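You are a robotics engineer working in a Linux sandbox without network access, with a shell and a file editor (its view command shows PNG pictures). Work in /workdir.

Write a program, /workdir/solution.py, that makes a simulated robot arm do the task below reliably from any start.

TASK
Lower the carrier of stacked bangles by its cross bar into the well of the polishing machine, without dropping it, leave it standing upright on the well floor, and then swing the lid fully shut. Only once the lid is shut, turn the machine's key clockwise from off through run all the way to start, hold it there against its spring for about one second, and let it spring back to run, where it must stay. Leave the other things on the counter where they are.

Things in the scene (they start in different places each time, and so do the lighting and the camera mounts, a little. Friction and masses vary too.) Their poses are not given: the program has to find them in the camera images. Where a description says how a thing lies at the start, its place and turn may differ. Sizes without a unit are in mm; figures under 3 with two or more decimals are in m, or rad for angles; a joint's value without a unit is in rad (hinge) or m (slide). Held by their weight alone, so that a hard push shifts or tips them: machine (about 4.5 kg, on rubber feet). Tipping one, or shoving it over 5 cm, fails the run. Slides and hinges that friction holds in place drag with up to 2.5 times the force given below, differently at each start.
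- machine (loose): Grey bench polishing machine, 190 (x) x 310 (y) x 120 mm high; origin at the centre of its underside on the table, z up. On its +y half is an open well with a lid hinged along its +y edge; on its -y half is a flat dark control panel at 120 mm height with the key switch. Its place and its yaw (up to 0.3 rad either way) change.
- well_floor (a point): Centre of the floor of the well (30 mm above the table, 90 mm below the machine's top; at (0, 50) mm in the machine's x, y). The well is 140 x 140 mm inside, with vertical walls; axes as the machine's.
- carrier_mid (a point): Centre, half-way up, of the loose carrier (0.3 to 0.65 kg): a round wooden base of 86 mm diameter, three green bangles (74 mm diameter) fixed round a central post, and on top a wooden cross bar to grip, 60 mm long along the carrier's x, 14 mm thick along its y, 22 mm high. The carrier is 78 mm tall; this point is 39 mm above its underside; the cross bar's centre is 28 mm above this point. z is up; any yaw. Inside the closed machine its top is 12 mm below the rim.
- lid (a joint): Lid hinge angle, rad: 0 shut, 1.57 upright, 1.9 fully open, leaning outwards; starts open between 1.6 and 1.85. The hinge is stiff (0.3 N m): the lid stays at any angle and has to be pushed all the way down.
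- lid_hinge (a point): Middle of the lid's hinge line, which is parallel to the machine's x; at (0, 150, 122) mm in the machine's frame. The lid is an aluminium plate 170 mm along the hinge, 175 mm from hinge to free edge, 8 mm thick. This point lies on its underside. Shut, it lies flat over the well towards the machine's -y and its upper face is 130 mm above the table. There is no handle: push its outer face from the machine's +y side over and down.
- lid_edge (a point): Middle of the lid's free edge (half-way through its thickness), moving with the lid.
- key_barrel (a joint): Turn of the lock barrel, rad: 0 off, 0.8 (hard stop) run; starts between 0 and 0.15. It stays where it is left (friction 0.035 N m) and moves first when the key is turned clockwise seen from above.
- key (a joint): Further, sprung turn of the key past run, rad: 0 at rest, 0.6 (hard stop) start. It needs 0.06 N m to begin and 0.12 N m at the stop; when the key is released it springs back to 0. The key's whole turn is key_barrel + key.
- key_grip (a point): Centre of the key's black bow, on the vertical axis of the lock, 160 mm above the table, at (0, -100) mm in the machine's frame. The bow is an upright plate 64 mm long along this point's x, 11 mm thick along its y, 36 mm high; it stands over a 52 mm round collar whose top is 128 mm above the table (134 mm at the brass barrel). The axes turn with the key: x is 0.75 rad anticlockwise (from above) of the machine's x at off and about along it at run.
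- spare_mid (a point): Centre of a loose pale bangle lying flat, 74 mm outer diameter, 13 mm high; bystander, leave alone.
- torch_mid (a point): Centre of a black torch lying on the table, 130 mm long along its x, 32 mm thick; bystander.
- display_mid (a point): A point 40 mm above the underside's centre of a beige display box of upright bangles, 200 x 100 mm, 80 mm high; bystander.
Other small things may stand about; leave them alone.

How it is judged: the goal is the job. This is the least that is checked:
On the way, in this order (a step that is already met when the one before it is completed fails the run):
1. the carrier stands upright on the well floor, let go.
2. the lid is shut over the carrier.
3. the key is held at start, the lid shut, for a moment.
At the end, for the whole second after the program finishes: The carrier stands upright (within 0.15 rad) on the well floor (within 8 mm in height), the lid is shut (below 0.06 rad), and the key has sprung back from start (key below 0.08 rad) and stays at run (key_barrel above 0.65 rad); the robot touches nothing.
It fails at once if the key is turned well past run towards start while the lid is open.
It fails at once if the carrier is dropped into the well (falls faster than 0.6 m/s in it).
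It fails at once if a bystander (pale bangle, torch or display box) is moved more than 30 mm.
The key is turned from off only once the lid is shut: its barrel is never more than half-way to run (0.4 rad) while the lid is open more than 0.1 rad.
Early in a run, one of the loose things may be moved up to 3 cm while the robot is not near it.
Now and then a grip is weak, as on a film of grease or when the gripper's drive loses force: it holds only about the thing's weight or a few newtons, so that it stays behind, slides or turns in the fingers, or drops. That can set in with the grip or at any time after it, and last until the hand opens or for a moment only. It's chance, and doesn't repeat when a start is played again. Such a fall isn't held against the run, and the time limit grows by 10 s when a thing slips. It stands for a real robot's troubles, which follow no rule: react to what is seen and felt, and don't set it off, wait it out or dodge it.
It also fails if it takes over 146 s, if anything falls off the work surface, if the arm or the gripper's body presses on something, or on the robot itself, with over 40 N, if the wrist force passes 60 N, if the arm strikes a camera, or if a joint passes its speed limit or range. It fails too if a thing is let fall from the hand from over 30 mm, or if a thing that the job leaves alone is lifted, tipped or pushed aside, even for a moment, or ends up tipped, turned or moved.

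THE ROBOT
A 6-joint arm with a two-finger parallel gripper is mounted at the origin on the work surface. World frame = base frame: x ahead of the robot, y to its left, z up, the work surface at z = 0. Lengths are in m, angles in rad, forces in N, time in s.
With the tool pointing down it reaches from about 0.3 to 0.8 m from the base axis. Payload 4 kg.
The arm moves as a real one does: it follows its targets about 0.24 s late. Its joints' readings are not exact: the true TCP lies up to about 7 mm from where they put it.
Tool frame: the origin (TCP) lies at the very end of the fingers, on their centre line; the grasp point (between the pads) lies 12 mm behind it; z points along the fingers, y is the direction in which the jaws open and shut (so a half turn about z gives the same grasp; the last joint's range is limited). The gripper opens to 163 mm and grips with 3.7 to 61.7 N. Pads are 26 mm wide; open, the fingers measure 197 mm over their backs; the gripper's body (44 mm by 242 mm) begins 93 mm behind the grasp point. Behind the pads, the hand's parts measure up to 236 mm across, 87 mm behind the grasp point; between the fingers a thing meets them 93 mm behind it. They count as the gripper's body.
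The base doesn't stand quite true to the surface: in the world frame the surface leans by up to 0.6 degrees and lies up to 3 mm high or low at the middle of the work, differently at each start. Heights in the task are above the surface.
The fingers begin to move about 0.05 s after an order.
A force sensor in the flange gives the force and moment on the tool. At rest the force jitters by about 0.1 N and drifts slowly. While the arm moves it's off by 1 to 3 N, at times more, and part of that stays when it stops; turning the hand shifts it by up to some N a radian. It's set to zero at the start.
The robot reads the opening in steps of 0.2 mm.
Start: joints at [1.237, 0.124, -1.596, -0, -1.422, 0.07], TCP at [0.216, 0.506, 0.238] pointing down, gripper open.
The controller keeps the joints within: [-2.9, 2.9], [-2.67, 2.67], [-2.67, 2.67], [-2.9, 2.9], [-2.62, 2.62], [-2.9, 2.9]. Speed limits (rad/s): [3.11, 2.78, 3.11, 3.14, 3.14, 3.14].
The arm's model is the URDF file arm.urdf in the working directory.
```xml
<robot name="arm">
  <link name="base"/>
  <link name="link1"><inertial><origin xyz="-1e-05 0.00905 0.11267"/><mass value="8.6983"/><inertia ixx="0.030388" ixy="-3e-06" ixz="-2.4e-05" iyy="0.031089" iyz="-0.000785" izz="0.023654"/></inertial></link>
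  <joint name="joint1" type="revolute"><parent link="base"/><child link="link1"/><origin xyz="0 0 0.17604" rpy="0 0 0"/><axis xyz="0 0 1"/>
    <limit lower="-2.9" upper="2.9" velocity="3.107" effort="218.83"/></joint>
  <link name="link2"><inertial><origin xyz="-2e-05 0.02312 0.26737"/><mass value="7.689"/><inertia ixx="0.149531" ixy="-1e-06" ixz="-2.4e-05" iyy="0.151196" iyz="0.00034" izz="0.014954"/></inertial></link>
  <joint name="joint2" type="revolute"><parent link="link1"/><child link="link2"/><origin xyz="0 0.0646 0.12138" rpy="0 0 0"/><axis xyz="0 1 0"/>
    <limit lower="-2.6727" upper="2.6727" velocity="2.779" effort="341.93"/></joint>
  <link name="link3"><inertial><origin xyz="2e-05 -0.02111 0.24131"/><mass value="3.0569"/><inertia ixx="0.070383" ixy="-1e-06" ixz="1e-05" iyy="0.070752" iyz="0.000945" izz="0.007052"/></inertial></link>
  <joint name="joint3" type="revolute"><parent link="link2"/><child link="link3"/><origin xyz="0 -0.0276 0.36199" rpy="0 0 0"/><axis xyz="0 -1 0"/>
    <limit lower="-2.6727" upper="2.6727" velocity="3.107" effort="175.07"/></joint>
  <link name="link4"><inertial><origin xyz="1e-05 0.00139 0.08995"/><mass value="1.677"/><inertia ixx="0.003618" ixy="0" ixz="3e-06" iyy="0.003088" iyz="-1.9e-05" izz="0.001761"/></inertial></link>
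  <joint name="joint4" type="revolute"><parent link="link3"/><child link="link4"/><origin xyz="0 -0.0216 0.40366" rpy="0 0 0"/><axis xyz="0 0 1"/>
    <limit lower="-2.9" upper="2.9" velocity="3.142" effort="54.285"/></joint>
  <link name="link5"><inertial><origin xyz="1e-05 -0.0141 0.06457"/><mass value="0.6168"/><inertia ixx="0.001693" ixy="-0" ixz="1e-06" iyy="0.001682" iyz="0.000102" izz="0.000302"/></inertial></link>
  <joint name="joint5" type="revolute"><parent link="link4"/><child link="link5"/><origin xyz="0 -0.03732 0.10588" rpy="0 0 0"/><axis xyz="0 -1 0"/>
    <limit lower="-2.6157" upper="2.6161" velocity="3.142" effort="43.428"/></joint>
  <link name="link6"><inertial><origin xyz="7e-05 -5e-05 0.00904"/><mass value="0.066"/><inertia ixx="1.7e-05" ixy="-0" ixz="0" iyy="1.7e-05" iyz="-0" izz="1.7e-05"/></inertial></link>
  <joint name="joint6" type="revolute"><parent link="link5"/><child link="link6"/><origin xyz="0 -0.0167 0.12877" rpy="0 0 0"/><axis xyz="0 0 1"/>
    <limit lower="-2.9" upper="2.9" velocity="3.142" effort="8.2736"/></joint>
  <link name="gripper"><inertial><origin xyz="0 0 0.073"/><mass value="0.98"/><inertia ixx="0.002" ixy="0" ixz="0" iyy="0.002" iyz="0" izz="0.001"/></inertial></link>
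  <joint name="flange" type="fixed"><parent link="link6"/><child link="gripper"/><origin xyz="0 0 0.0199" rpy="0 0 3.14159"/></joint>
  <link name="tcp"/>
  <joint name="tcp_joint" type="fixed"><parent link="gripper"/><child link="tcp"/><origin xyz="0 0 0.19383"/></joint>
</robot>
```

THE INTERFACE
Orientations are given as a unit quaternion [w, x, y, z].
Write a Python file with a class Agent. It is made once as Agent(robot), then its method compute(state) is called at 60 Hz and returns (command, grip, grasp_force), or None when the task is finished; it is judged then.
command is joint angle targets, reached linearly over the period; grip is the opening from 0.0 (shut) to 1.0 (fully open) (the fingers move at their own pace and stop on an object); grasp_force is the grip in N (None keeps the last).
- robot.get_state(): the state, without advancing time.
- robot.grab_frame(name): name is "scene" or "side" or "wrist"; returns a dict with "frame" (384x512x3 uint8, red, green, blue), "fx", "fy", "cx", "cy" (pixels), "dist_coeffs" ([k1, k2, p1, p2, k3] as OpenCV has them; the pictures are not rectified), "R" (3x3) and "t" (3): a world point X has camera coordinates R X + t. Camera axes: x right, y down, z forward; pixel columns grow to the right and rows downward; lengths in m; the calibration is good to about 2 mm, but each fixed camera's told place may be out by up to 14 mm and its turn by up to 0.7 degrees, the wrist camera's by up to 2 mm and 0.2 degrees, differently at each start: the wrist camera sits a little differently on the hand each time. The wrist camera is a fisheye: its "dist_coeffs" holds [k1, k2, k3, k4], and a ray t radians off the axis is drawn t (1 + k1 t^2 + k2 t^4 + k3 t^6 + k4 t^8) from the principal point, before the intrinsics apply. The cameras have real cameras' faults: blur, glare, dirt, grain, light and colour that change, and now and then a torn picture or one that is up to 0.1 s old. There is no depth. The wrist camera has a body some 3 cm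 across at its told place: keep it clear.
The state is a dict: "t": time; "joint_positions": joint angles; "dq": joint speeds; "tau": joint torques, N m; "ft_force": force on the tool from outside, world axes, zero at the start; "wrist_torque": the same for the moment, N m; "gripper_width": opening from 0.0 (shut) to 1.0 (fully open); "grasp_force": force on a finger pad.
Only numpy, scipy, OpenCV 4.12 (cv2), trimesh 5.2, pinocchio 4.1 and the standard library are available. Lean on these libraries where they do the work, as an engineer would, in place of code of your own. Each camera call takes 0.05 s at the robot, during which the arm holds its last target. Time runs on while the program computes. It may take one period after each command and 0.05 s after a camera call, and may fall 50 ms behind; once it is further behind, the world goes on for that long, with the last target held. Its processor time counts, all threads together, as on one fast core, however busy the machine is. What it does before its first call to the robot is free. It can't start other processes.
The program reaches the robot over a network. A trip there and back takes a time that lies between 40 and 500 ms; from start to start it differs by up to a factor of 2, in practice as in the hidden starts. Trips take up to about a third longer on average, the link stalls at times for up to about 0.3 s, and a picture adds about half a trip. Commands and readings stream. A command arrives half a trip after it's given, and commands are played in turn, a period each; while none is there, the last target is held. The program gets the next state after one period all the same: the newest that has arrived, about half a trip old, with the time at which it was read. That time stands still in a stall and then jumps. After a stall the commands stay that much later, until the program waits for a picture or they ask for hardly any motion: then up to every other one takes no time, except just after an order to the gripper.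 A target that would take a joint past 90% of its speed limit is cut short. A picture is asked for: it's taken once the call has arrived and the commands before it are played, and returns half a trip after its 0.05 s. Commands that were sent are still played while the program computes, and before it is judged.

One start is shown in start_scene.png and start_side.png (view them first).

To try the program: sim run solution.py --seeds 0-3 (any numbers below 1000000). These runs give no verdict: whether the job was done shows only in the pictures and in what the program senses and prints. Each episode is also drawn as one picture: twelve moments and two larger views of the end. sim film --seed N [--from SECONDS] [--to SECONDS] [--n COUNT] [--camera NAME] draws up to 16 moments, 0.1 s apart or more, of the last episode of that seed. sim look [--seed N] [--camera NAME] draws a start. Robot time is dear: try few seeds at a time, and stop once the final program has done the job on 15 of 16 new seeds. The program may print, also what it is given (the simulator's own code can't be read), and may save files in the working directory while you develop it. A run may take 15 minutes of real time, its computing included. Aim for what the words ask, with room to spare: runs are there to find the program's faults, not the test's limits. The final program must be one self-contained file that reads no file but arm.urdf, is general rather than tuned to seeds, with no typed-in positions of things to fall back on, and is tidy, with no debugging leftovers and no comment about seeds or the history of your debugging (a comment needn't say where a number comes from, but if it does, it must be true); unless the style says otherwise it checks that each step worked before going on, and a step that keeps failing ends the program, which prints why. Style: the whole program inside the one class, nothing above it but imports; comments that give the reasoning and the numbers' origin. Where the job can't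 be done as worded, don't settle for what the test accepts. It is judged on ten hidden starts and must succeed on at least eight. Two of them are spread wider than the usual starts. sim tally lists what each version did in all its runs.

View /workdir/start_scene.png

View /workdir/start_side.png

```bash
cd /workdir; ls -la; sim --help; sim run --help; sim look --help; sim film --help; nproc; python -V; cat arm.urdf | head -5
```

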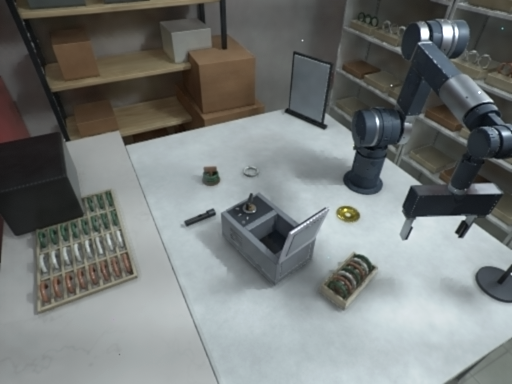

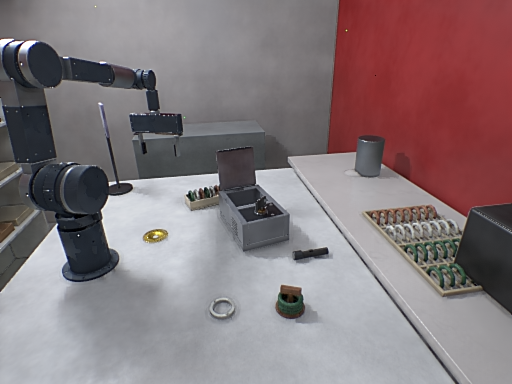

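```text
total 464
drwxr-xr-x  3 agent agent   4096 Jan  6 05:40 .
drwxr-xr-x 23 root  root    4096 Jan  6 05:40 ..
-rw-r--r--  1 agent agent   3061 Jan  1  1970 arm.urdf
drwxr-xr-x  2 agent agent   4096 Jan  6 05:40 pics
-rw-r--r--  1 agent agent 235059 Jan  1  1970 start_scene.png
-rw-r--r--  1 agent agent 218805 Jan  1  1970 start_side.png
usage: sim [-h] {run,look,film,tally} ...

positional arguments:
  {run,look,film,tally}

options:
  -h, --help            show this help message and exit
usage: sim run [-h] [--seeds SEEDS] [--film] program

positional arguments:
  program

options:
  -h, --help     show this help message and exit
  --seeds SEEDS
  --film
usage: sim look [-h] [--seed SEED] [--camera CAMERA]

options:
  -h, --help       show this help message and exit
  --seed SEED
  --camera CAMERA
usage: sim film [-h] [--seed SEED] [--from START] [--to STOP] [--n N]
                [--camera CAMERA]

options:
  -h, --help       show this help message and exit
  --seed SEED
  --from START
  --to STOP
  --n N
  --camera CAMERA
4
Python 3.13.15
<robot name="arm">
  <link name="base"/>
  <link name="link1"><inertial><origin xyz="-1e-05 0.00905 0.11267"/><mass value="8.6983"/><inertia ixx="0.030388" ixy="-3e-06" ixz="-2.4e-05" iyy="0.031089" iyz="-0.000785" izz="0.023654"/></inertial></link>
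  <joint name="joint1" type="revolute"><parent link="base"/><child link="link1"/><origin xyz="0 0 0.17604" rpy="0 0 0"/><axis xyz="0 0 1"/>
    <limit lower="-2.9" upper="2.9" velocity="3.107" effort="218.83"/></joint>
```

```bash
cd /workdir; for s in 1 2 3; do sim look --seed $s; done; sim look --seed 1 --camera wrist; ls pics; sim tally
```

```text
picture: /workdir/pics/look_1.png
picture: /workdir/pics/look_2.png
picture: /workdir/pics/look_3.png
picture: /workdir/pics/look_4.png
look_1.png
look_2.png
look_3.png
look_4.png
no runs yet
```

View /workdir/pics/look_1.png

View /workdir/pics/look_2.png

View /workdir/pics/look_3.png

View /workdir/pics/look_4.png

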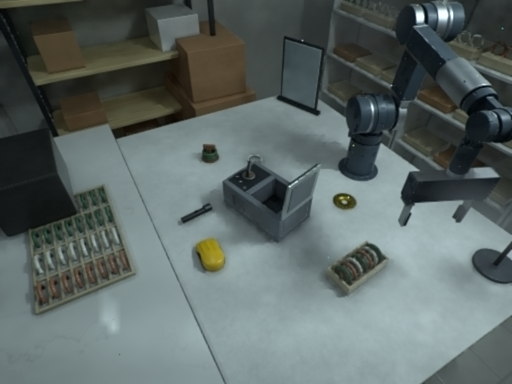

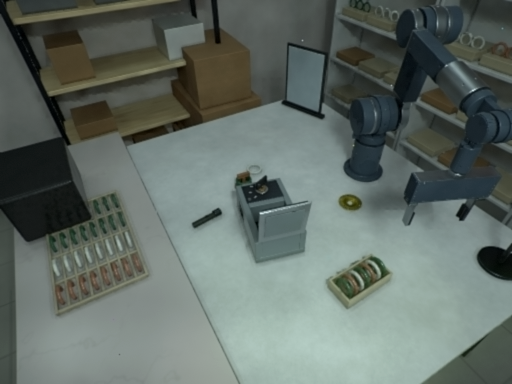

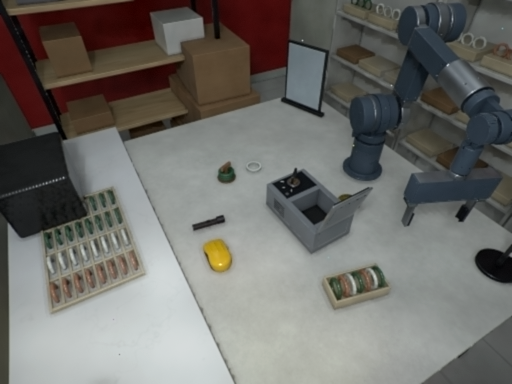

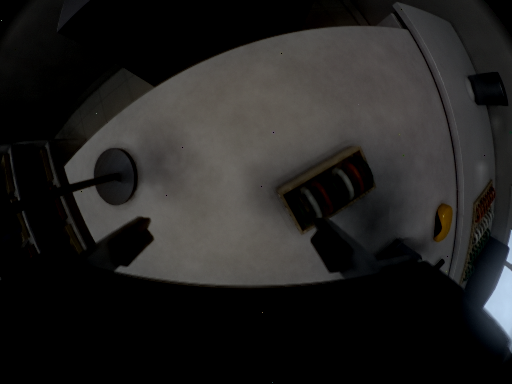

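```bash
mkdir -p /workdir/dev /workdir/data; cd /workdir; cat > dev/probe.py <<'E'
import numpy as np, pickle, time
class Agent:
    def __init__(s, robot):
        s.r=robot; s.n=0
    def compute(s, st):
        s.n+=1
        if s.n==1:
            print(st)
            out={}
            for c in ('scene','side','wrist'):
                f=s.r.grab_frame(c); out[c]=f
                print(c,{k:v for k,v in f.items() if k!='frame'}, s.r.get_state()['t'])
            out['st']=st
            pickle.dump(out,open('data/probe.pkl','wb'))
        if s.n<6:
            print(st['t']); return st['joint_positions'],1.0,None
        return None
E
sim run dev/probe.py --seeds 0; ls data pics
```

```text
seed 0: ran (3.58 s)
  peaks (forces smoothed over 0.04 s; joint_speed as a share of its limit): {'wrist_N': 0.03, 'joint_speed': 0.0}
  printed:
    {'t': 0.0, 'joint_positions': array([ 1.23729778e+00,  1.24349624e-01, -1.59600399e+00,  4.94681751e-05,
           -1.42179778e+00,  7.02935454e-02]), 'dq': array([ 9.50683971e-04, -4.71930763e-04, -1.57801133e-03, -6.65281145e-04,
           -1.17384550e-03,  9.56026713e-05]), 'tau': array([-1.50163416e-02, -2.89735827e+01,  3.01661773e+01, -8.59159208e-01,
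           -2.91270481e-02,  4.58236185e-03]), 'ft_force': array([0., 0., 0.]), 'wrist_torque': array([-6.31761013e-05, -8.88907928e-04,  5.37709650e-04]), 'grasp_force': 0.0, 'gripper_width': 0.9999816311535635}
    scene {'fx': 340.928, 'fy': 340.928, 'cx': 255.5, 'cy': 191.5, 'dist_coeffs': array([-0.05,  0.06,  0.  ,  0.  ,  0.  ]), 'R': array([[-0.87993549,  0.47481322,  0.01630762],
           [ 0.31987448,  0.6174801 , -0.71860882],
           [-0.3512746 , -0.62711302, -0.69522329]]), 't': array([ 0.48166415, -0.0974939 ,  1.64082337])} 0.4583
    side {'fx': 312.04, 'fy': 311.72800000000007, 'cx': 257.044, 'cy': 192.276, 'dist_coeffs': array([-5.334e-02,  6.130e-02,  9.000e-05,  2.300e-04, -2.032e-02]), 'R': array([[ 0.98896904, -0.14811422,  0.00155644],
           [-0.06012654, -0.41102793, -0.90963775],
           [ 0.13537003,  0.89950999, -0.41539949]]), 't': array([-0.59436868,  0.22425635,  1.09209675])} 1.125
    wrist {'fx': 196.928, 'fy': 196.9472, 'cx': 250.23919999999998, 'cy': 201.9608, 'dist_coeffs': array([-0.02315,  0.0018 , -0.00017, -0.00064]), 'R': array([[ 9.20178680e-01, -3.91498309e-01,  5.20445598e-04],
           [-3.79697442e-01, -8.92116375e-01,  2.44863688e-01],
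           [-9.53994218e-02, -2.25515957e-01, -9.69557375e-01]]), 't': array([-0.02210943,  0.5015676 ,  0.55199746])} 1.775
    0.0
    1.8
    1.8167
    1.8333
    1.85
seed 0 drawn, picture: /workdir/pics/film_1_0.png
1 run
data:
probe.pkl

pics:
film_1_0.png
look_1.png
look_2.png
look_3.png
look_4.png
```

```bash
cd /workdir; cat > dev/a.py <<'E'
import numpy as np, pickle, pinocchio as pin, cv2
np.set_printoptions(precision=4,suppress=True)
d=pickle.load(open('data/probe.pkl','rb'))
m=pin.buildModelFromUrdf('arm.urdf');D=m.createData();pin.framesForwardKinematics(m,D,d['st']['joint_positions'])
T=D.oMf[m.getFrameId('tcp')];print(T)
for c in('scene','side','wrist'):
    f=d[c];print(c,-f['R'].T@f['t'])
f=d['wrist'];C=pin.SE3(f['R'].T,-f['R'].T@f['t']);print(T.inverse()*C)
def back(c,u,v,z):
    f=d[c];K=np.array([[f['fx'],0,f['cx']],[0,f['fy'],f['cy']],[0,0,1]])
    r=f['R'].T@np.append(cv2.undistortPoints(np.array([[[u,v]]],float),K,f['dist_coeffs']).ravel(),1);o=-f['R'].T@f['t']
    return o+r*(z-o[2])/r[2]
print('carrier',back('side',290,303,.03),'key',back('side',262,205,.16),'torch',back('side',311,253,.016),'ring',back('side',222,308,.006),'disp',back('scene',350,278,.04),'lamp',back('scene',497,283,0),'mirror',back('scene',305,120,0),'dish',back('scene',348,213,0))
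cv2.imwrite('pics/t.png',cv2.resize((255*(f['frame'][...,::-1]/255.)**.6).astype(np.uint8),None,fx=2,fy=2))
E
python dev/a.py
```

View /workdir/pics/t.png

```text
  R =
    0.392913     0.919576 -0.000229128
    0.919576    -0.392913 -0.000511938
-0.000560793 -9.55336e-06           -1
  p = 0.216047 0.505697 0.238191

scene [1.0314 0.8605 1.0628]
side [ 0.4535 -0.9782  0.6586]
wrist [0.2634 0.5633 0.4124]
  R =
  0.00153713    -0.969694    -0.244319
    0.999999   0.00136084  0.000890324
-0.000530861     -0.24432     0.969695
  p = 0.0714837 0.0209607 -0.174239

carrier [ 0.6394 -0.3526  0.03  ] key [ 0.6172 -0.0082  0.16  ] torch [ 0.7734 -0.1182  0.016 ] ring [ 0.4544 -0.3195  0.006 ] disp [0.4288 0.466  0.04  ] lamp [-0.05    0.7145  0.    ] mirror [-0.0413 -0.4891  0.    ] dish [0.2077 0.1983 0.    ]
```

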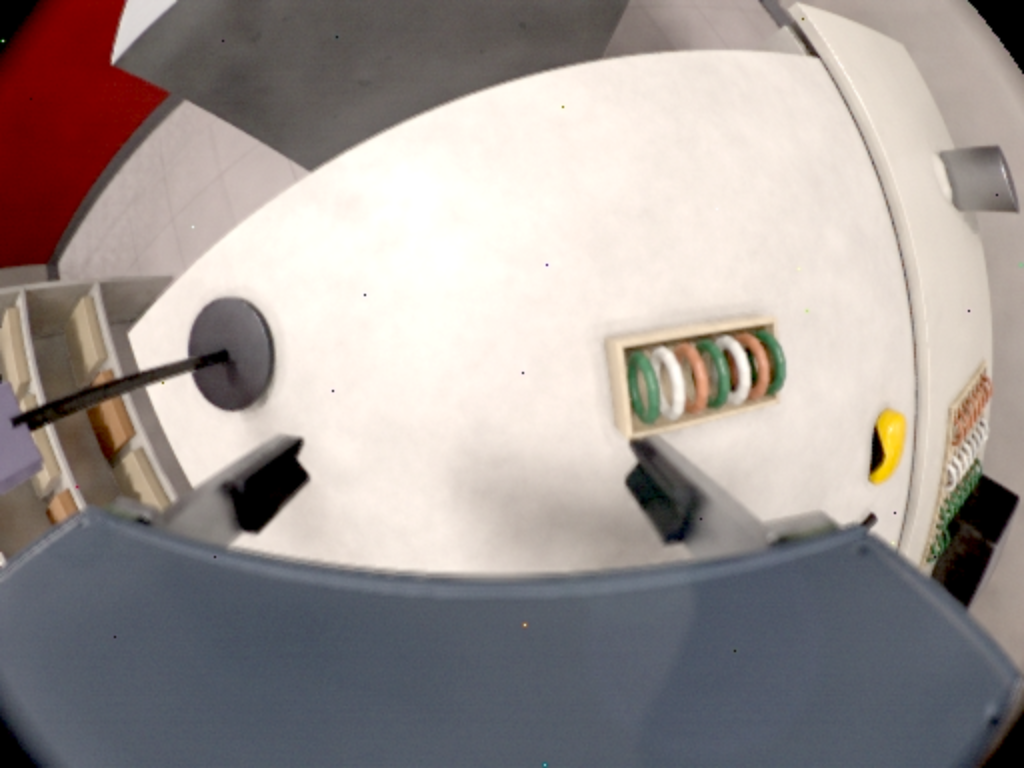

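```bash
cd /workdir; cat > dev/survey.py <<'E'
import numpy as np, pickle, time, pinocchio as pin
class Agent:
    def __init__(s, robot):
        s.r=robot; s.m=pin.buildModelFromUrdf('arm.urdf'); s.d=s.m.createData(); s.f=s.m.getFrameId('tcp'); s.g=None; s.out=[]; s.log=[]; s.grip=1.0
    def fk(s,q):
        pin.framesForwardKinematics(s.m,s.d,q); return s.d.oMf[s.f].copy()
    def ik(s,p,yaw,q):
        c,n=np.cos(yaw),np.sin(yaw); R=np.array([[c,n,0],[n,-c,0],[0,0,-1.]]); q=q.copy()
        for _ in range(20):
            T=s.fk(q); e=np.r_[p-T.translation,pin.log3(R@T.rotation.T)]
            if abs(e).max()<1e-6: break
            q+=np.linalg.solve(pin.computeFrameJacobian(s.m,s.d,q,s.f,pin.LOCAL_WORLD_ALIGNED),e)
        return q
    def move(s,p,yaw,T):
        p=np.array(p);p0,y0=s.p,s.yaw;n=int(T*60)
        for i in range(1,n+1):
            u=i/n;u=u**3*(10-15*u+6*u*u);s.p=p0+(p-p0)*u;s.yaw=y0+(yaw-y0)*u;s.q=s.ik(s.p,s.yaw,s.q);yield
    def snap(s,names):
        for _ in range(30): yield
        for c in names:
            f=s.r.grab_frame(c);f['name']=c;f['st']=s.r.get_state();f['qc']=s.q.copy();s.out.append(f)
    def run(s):
        s.q=s.st['joint_positions'].copy();s.p=s.fk(s.q).translation.copy();s.yaw=s.q[0]-s.q[5]
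        yield from s.snap(['scene','side'])
        yield from s.move([.3,.45,.38],.5,1.3)
        yield from s.move([.52,.1,.38],-1.57,2.2)
        yield from s.snap(['wrist'])
        yield from s.move([.52,.05,.34],0,1.6)
        yield from s.snap(['wrist'])
        yield from s.move([.52,-.25,.34],-1.57,1.6)
        yield from s.snap(['wrist'])
        s.grip=.3
        yield from s.move([.52,-.28,.22],-1.57,1.)
        yield from s.snap(['wrist'])
        pickle.dump((s.out,s.log),open('data/survey_%d.pkl'%(time.time()*1000),'wb'))
    def compute(s, st):
        s.st=st
        if s.g is None: s.g=s.run()
        try: next(s.g)
        except StopIteration: return None
        s.log.append((st,s.q.copy()))
        return s.q,s.grip,None
E
sim run dev/survey.py --seeds 0-3; ls data
```

```text
seed 0: ran (15.53 s)
  peaks (forces smoothed over 0.04 s; joint_speed as a share of its limit): {'wrist_N': 0.87, 'joint_speed': 0.59}
seed 1: ran (15.12 s)
  peaks (forces smoothed over 0.04 s; joint_speed as a share of its limit): {'wrist_N': 0.85, 'joint_speed': 0.59}
seed 2: ran (14.42 s)
  peaks (forces smoothed over 0.04 s; joint_speed as a share of its limit): {'wrist_N': 0.85, 'joint_speed': 0.59}
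seed 3: ran (15.73 s)
  peaks (forces smoothed over 0.04 s; joint_speed as a share of its limit): {'wrist_N': 0.86, 'joint_speed': 0.59}
seed 0 drawn, picture: /workdir/pics/film_5_0.png
seed 1 drawn, picture: /workdir/pics/film_5_1.png
seed 2 drawn, picture: /workdir/pics/film_5_2.png
seed 3 drawn, picture: /workdir/pics/film_5_3.png
4 run
probe.pkl
survey_1799214165136.pkl
survey_1799214165382.pkl
survey_1799214165460.pkl
survey_1799214165483.pkl
```

```bash
cd /workdir; cat > dev/a.py <<'E'
import numpy as np, pickle, pinocchio as pin, cv2, glob
np.set_printoptions(precision=4,suppress=True,linewidth=150)
m=pin.buildModelFromUrdf('arm.urdf');D=m.createData()
def fk(q):
    pin.framesForwardKinematics(m,D,q);return D.oMf[m.getFrameId('tcp')].copy()
for i,fn in enumerate(sorted(glob.glob('data/survey*'))):
    out,log=pickle.load(open(fn,'rb'));ims=[]
    for f in out:
        if f['name']!='wrist':continue
        T=fk(f['st']['joint_positions']);C=T.inverse()*pin.SE3(f['R'].T,-f['R'].T@f['t'])
        print(i,C.translation,pin.log3(C.rotation),'track',(T.translation-fk(f['qc']).translation)*1e3,f['st']['ft_force'],f['st']['wrist_torque'])
        im=f['frame'][...,::-1]; ims.append(cv2.resize(im,None,fx=1.5,fy=1.5,interpolation=cv2.INTER_CUBIC))
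    cv2.imwrite(f'pics/s{i}.png',np.vstack([np.hstack(ims[:2]),np.hstack(ims[2:])]))
    q=np.array([l[0]['joint_positions'] for l in log]);c=np.array([l[1] for l in log])
    print('delay',min(range(1,80),key=lambda k:np.abs(q[k:]-c[:-k])[:230].mean())/60)
E
python dev/a.py
```

View /workdir/pics/s0.png

View /workdir/pics/s1.png

View /workdir/pics/s2.png

View /workdir/pics/s3.png

```text
0 [ 0.0713  0.0211 -0.1743] [-0.1943 -0.1932  1.5599] track [-0.3285  0.0579  0.0134] [-2.7414  0.3672  0.7306] [-0.0098 -0.0185 -0.0015]
0 [ 0.0716  0.021  -0.1744] [-0.194  -0.1931  1.5615] track [0.0928 0.0615 0.0633] [-1.0597 -0.8603  0.1413] [ 0.0091 -0.0127 -0.0119]
0 [ 0.0711  0.021  -0.1744] [-0.1939 -0.1932  1.5594] track [0.0307 0.2253 0.0023] [-1.9384  0.0728 -0.3687] [-0.0074 -0.0269  0.0031]
0 [ 0.0714  0.0209 -0.1749] [-0.1935 -0.1934  1.5605] track [0.1091 0.0342 0.2275] [-2.7262 -0.0757 -0.0628] [-0.0075 -0.0255 -0.0009]
delay 0.5333333333333333
1 [ 0.0713  0.0211 -0.1743] [-0.1943 -0.1932  1.5598] track [-0.2961  0.0287  0.0032] [-1.1434 -1.4158 -0.5594] [-0.0147  0.008   0.0056]
1 [ 0.0716  0.0209 -0.1745] [-0.1939 -0.1931  1.5616] track [0.0636 0.0493 0.0318] [-0.0972 -1.0988 -0.5404] [-0.0049  0.0009  0.0007]
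1 [ 0.071   0.0209 -0.1744] [-0.1939 -0.1932  1.5592] track [0.022  0.1462 0.0032] [-1.4999 -1.7414 -1.1101] [-0.018   0.0163 -0.0153]
1 [ 0.0714  0.0209 -0.1749] [-0.1935 -0.1934  1.5605] track [0.0814 0.0218 0.1611] [-1.64   -1.239  -0.4634] [-0.0186  0.0166 -0.0063]
delay 0.7
2 [ 0.0713  0.0211 -0.1743] [-0.1943 -0.1932  1.5598] track [-0.3078  0.0285  0.0066] [-0.0444 -9.7916 -0.655 ] [-0.3298 -0.0013 -0.0802]
2 [ 0.0716  0.0209 -0.1745] [-0.1939 -0.1931  1.5616] track [0.0647 0.0485 0.0346] [ 3.4336 -3.9726 -0.1123] [-0.1371 -0.1378 -0.04  ]
2 [ 0.0711  0.0209 -0.1744] [-0.1939 -0.1932  1.5593] track [ 0.0231  0.1569 -0.0002] [ 0.2128 -9.6302 -0.153 ] [-0.3442 -0.0086 -0.0825]
2 [ 0.0714  0.0209 -0.1749] [-0.1935 -0.1934  1.5605] track [0.0832 0.0201 0.1569] [-0.4328 -9.5612  0.2704] [-0.3305  0.0117 -0.0784]
delay 0.6666666666666666
3 [ 0.0713  0.0211 -0.1743] [-0.1943 -0.1932  1.5598] track [-0.3047  0.0351  0.0068] [-5.9285  5.1446  0.0692] [ 0.0235  0.0144 -0.113 ]
3 [ 0.0716  0.021  -0.1744] [-0.1939 -0.1931  1.5615] track [0.0785 0.0586 0.048 ] [-4.188   0.4652  0.5212] [ 0.0022  0.0049 -0.0168]
3 [ 0.0711  0.0209 -0.1744] [-0.1939 -0.1932  1.5593] track [0.0251 0.177  0.0009] [-4.8188  4.9156 -0.0831] [ 0.0209  0.0098 -0.0962]
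3 [ 0.0714  0.0209 -0.1749] [-0.1934 -0.1935  1.5605] track [0.0892 0.0264 0.1705] [-4.7095  5.2054  0.2789] [ 0.0239  0.0239 -0.092 ]
delay 0.6166666666666667
```

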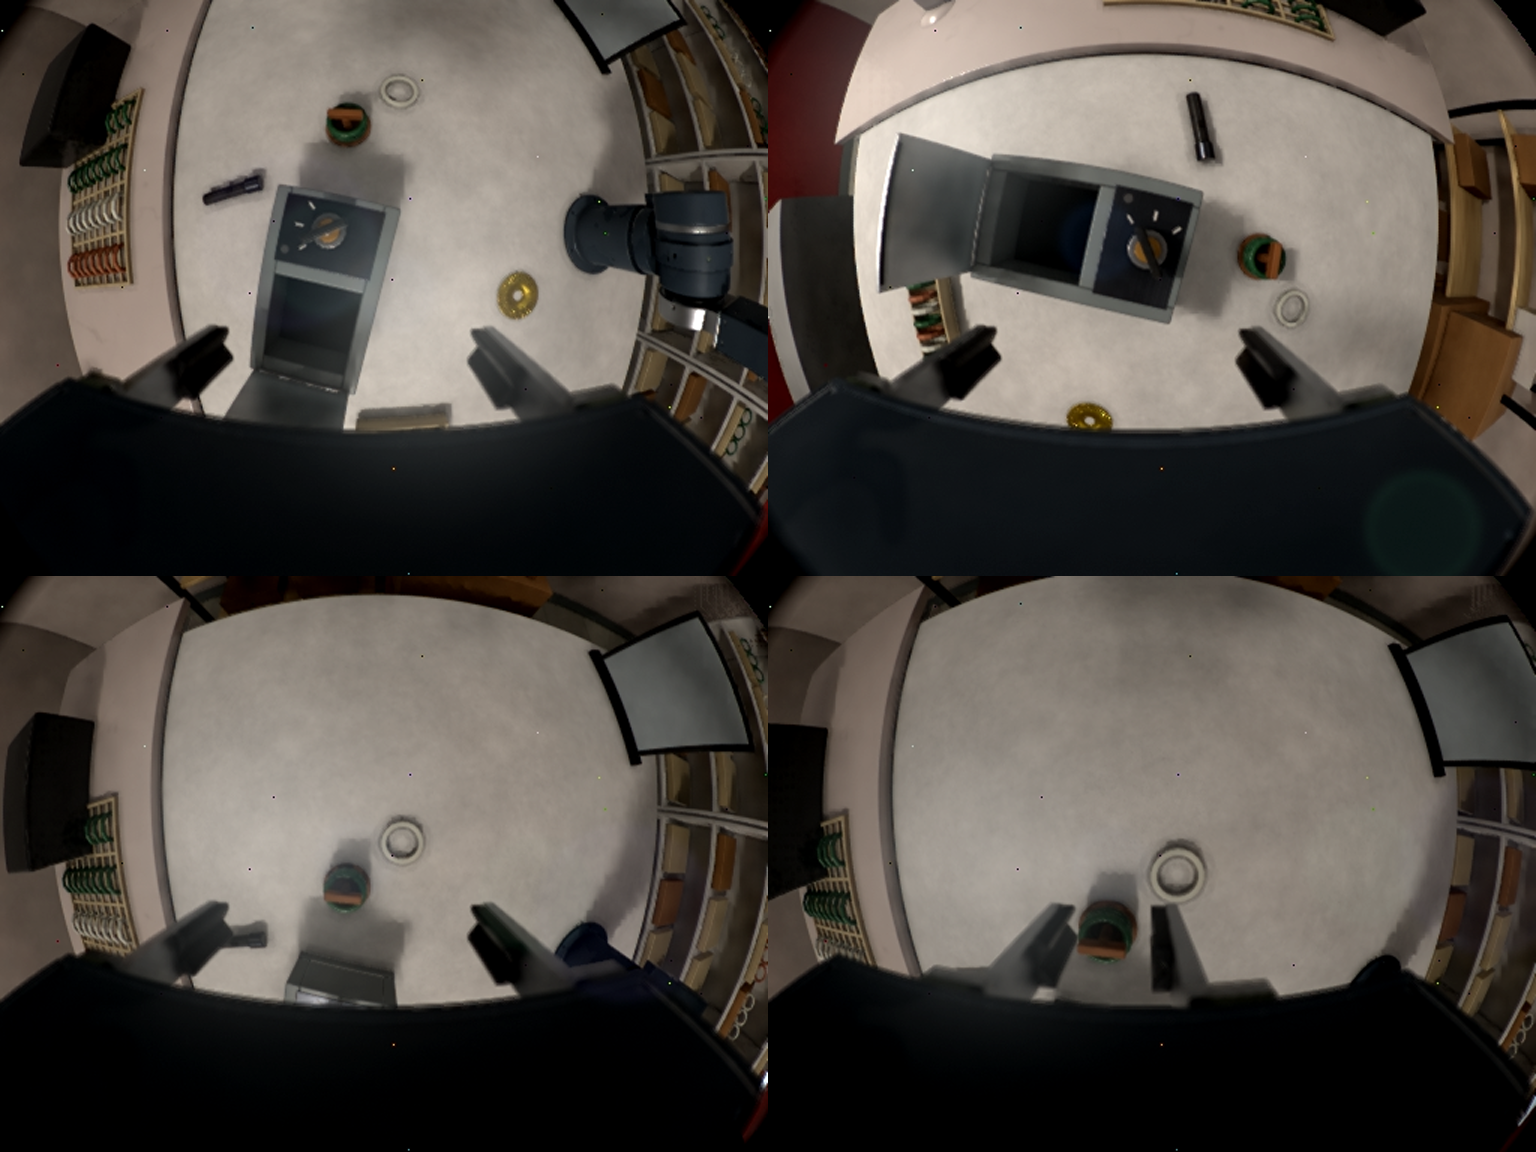

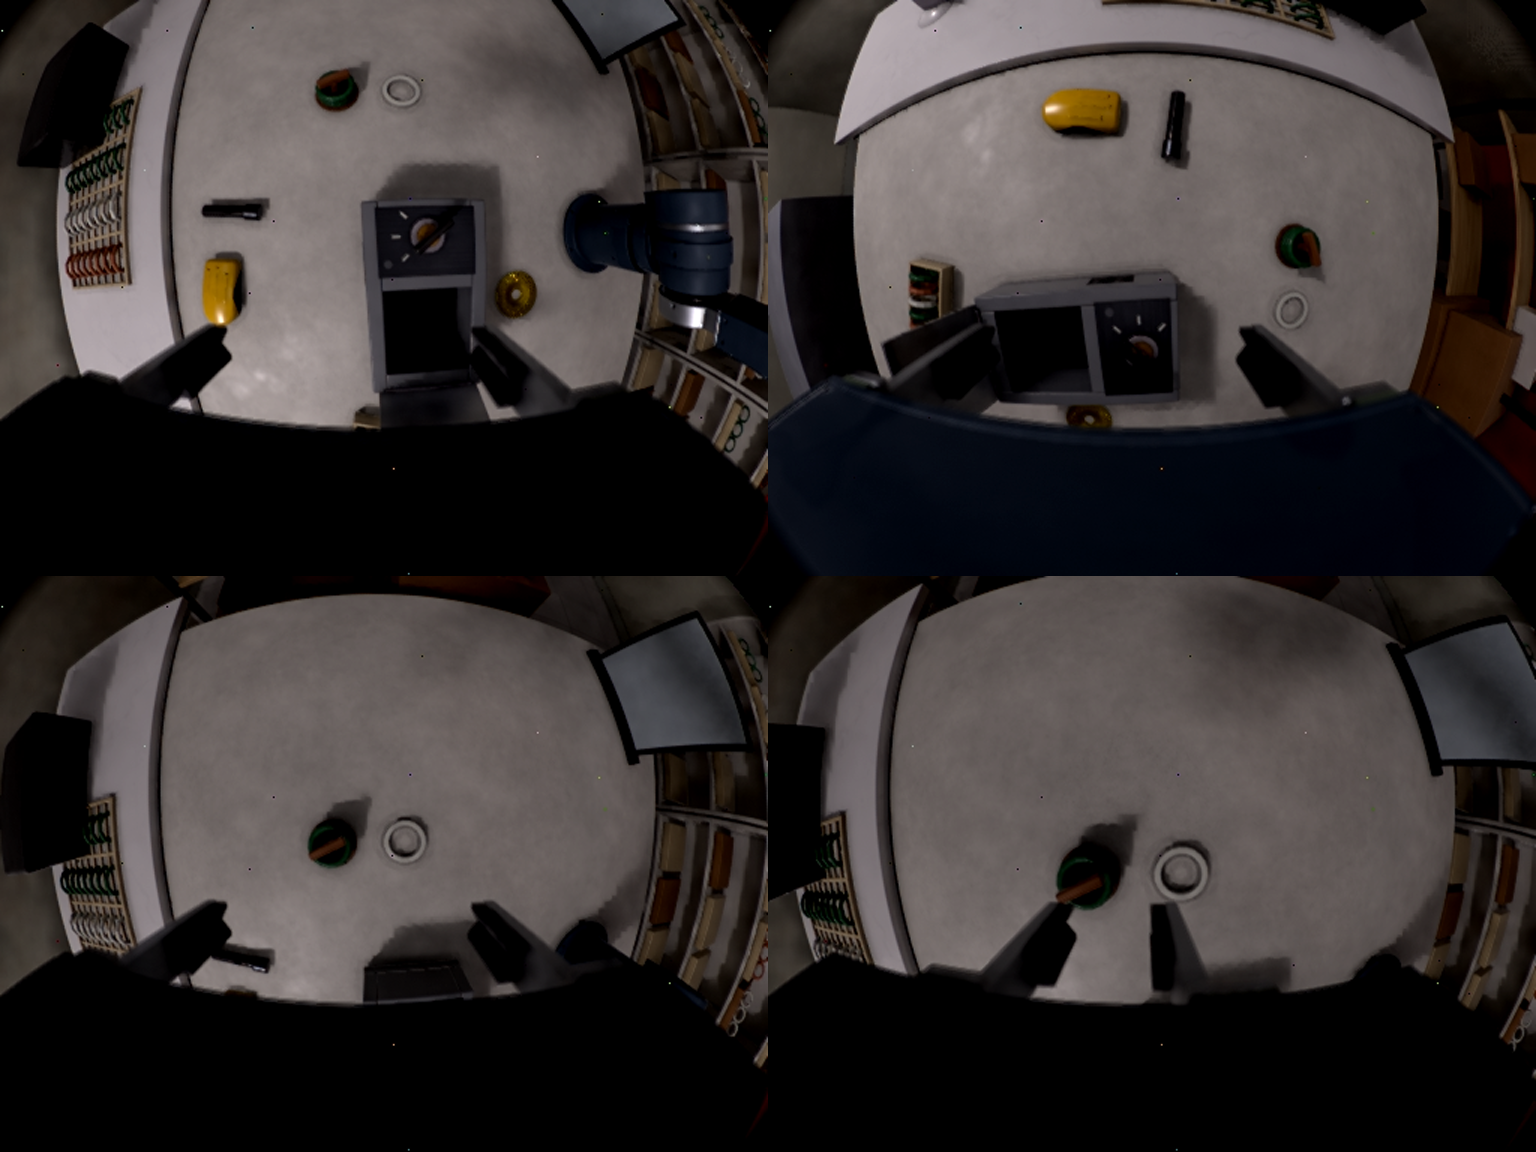

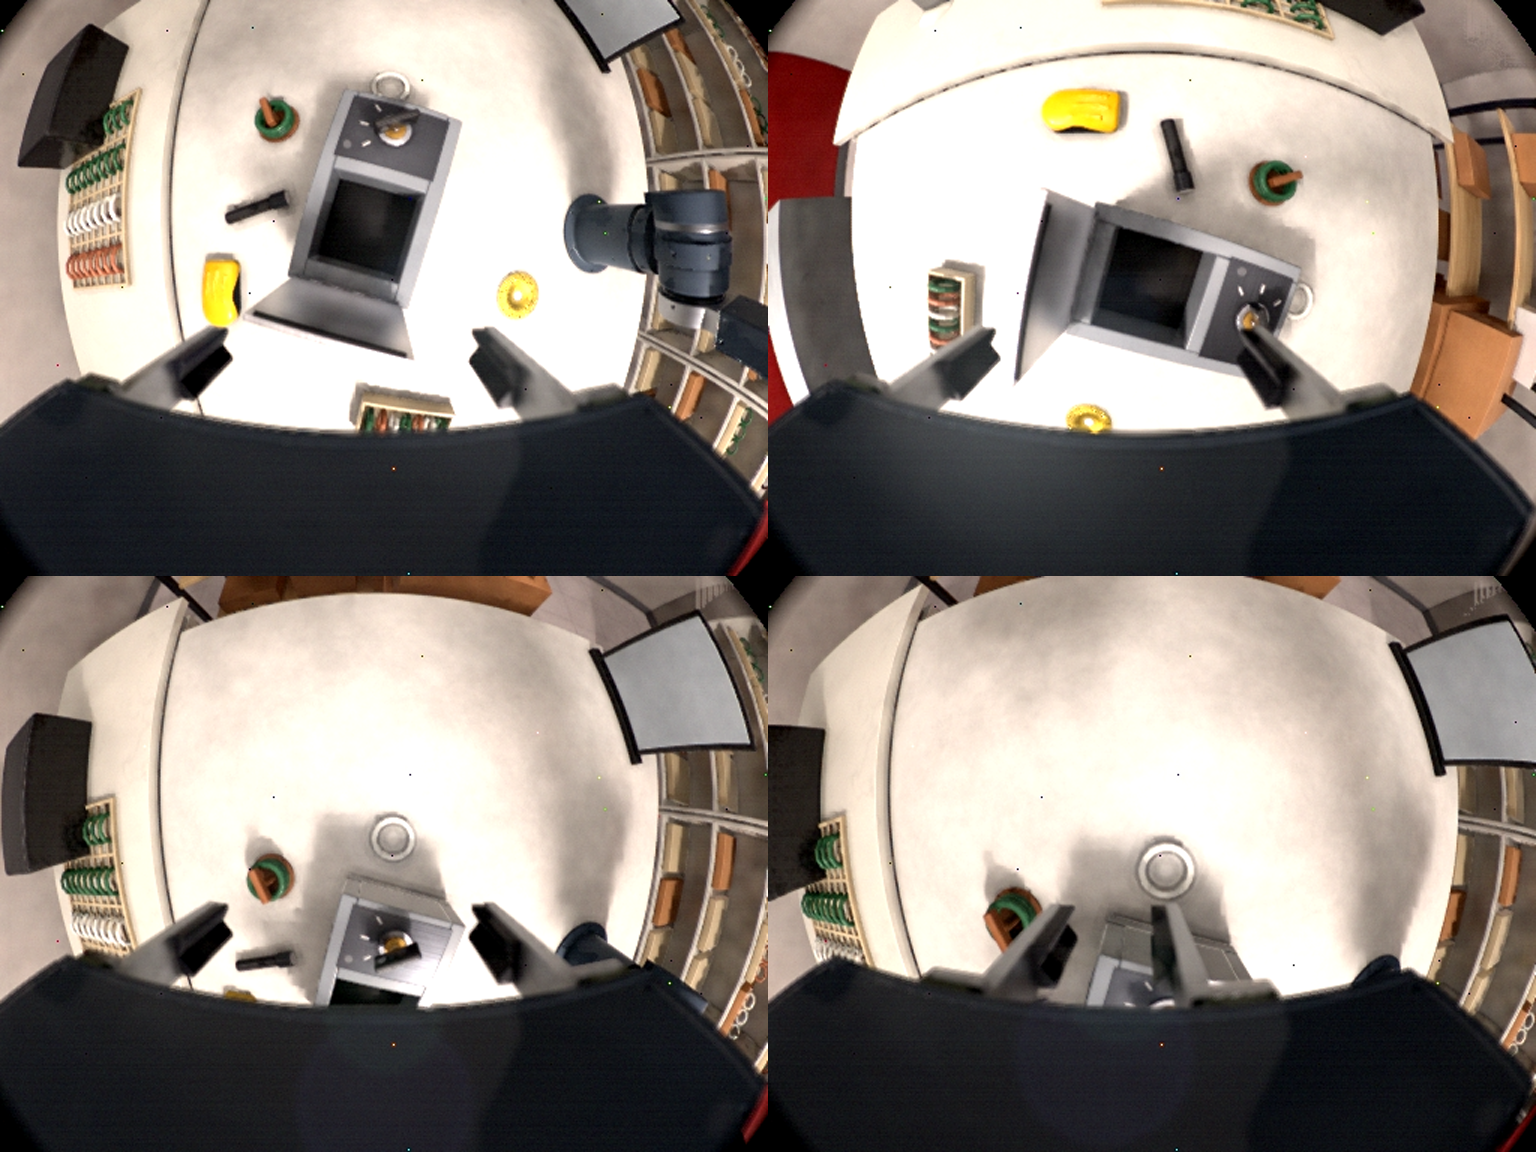

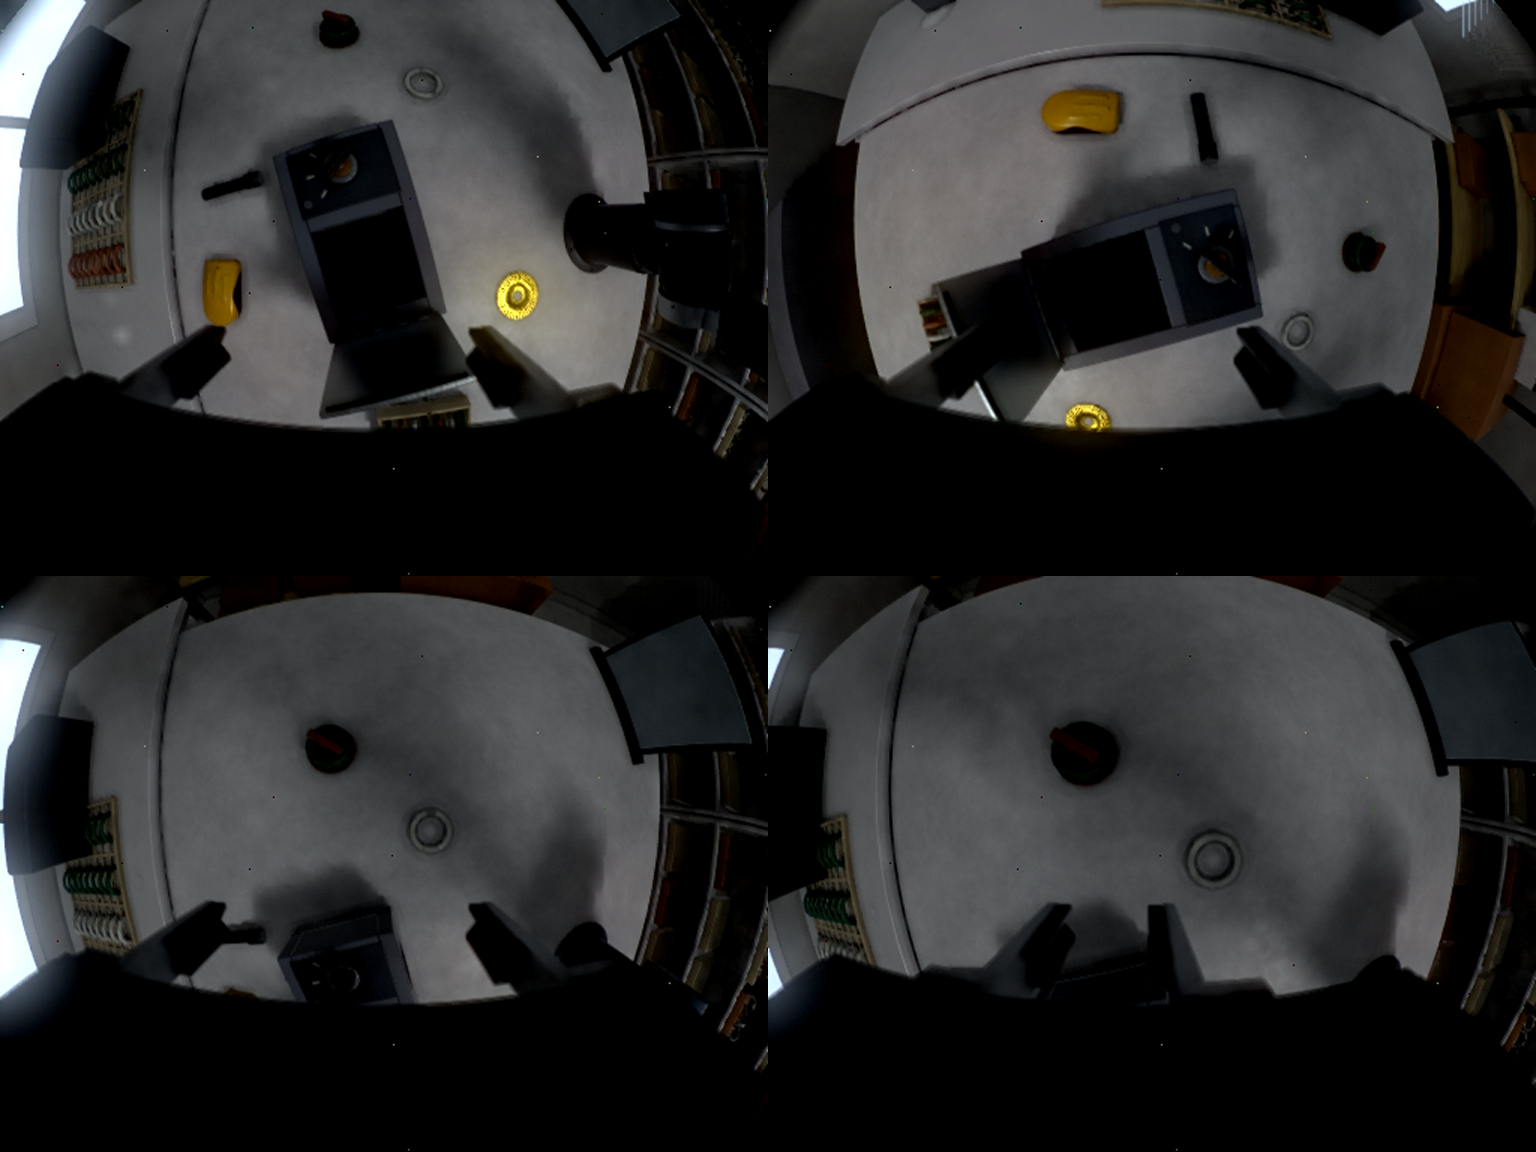

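```bash
cd /workdir; cat > dev/geo.py <<'E'
import numpy as np, cv2, pickle, glob
np.set_printoptions(precision=4,suppress=True,linewidth=170)
def project(f,P):
    c=P@f['R'].T+f['t'];k=f['dist_coeffs']
    if len(k)==4:
        r=np.hypot(c[...,0],c[...,1])+1e-12;t=np.arctan2(r,c[...,2]);t2=t*t
        s=t*(1+t2*(k[0]+t2*(k[1]+t2*(k[2]+t2*k[3]))))/r
    else:
        r2=(c[...,0]**2+c[...,1]**2)/c[...,2]**2;s=(1+r2*(k[0]+r2*(k[1]+r2*k[4])))/c[...,2]
    return np.stack([f['fx']*s*c[...,0]+f['cx'],f['fy']*s*c[...,1]+f['cy']],-1)
def ortho(f,c,yaw,z,half,res):
    a=np.arange(-half[0],half[0],res);b=np.arange(-half[1],half[1],res);A,B=np.meshgrid(a,b)
    P=np.stack([c[0]+A*np.cos(yaw)-B*np.sin(yaw),c[1]+A*np.sin(yaw)+B*np.cos(yaw),A*0+z],-1)
    return cv2.remap(f['frame'],project(f,P).astype(np.float32),None,cv2.INTER_CUBIC)
def show(im,g=.6):
    im=im[...,::-1].astype(float);return (255*np.clip(im/np.percentile(im,99),0,1)**g).astype(np.uint8)
E
cat > dev/a.py <<'E'
import sys;sys.path.insert(0,'dev')
from geo import *
rows=[]
for i,fn in enumerate(sorted(glob.glob('data/survey*'))):
    out,log=pickle.load(open(fn,'rb'))
    rows.append(np.hstack([show(ortho(f,(.52,0.05),0,.12,(.25,.3),.00125)) for f in out[2:4]]))
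cv2.imwrite('pics/t.png',np.vstack([np.hstack(rows[:2]),np.hstack(rows[2:])]))
rows=[]
for i,fn in enumerate(sorted(glob.glob('data/survey*'))):
    out,log=pickle.load(open(fn,'rb'))
    rows.append(np.vstack([cv2.resize(show(out[0]['frame'][140:300,170:370]),None,fx=2.4,fy=2.4,interpolation=cv2.INTER_CUBIC),cv2.resize(show(out[1]['frame'][120:350,150:350]),None,fx=2.4,fy=2.4,interpolation=cv2.INTER_CUBIC)]))
cv2.imwrite('pics/t2.png',np.hstack(rows))
E
python dev/a.py
```

View /workdir/pics/t.png

View /workdir/pics/t2.png

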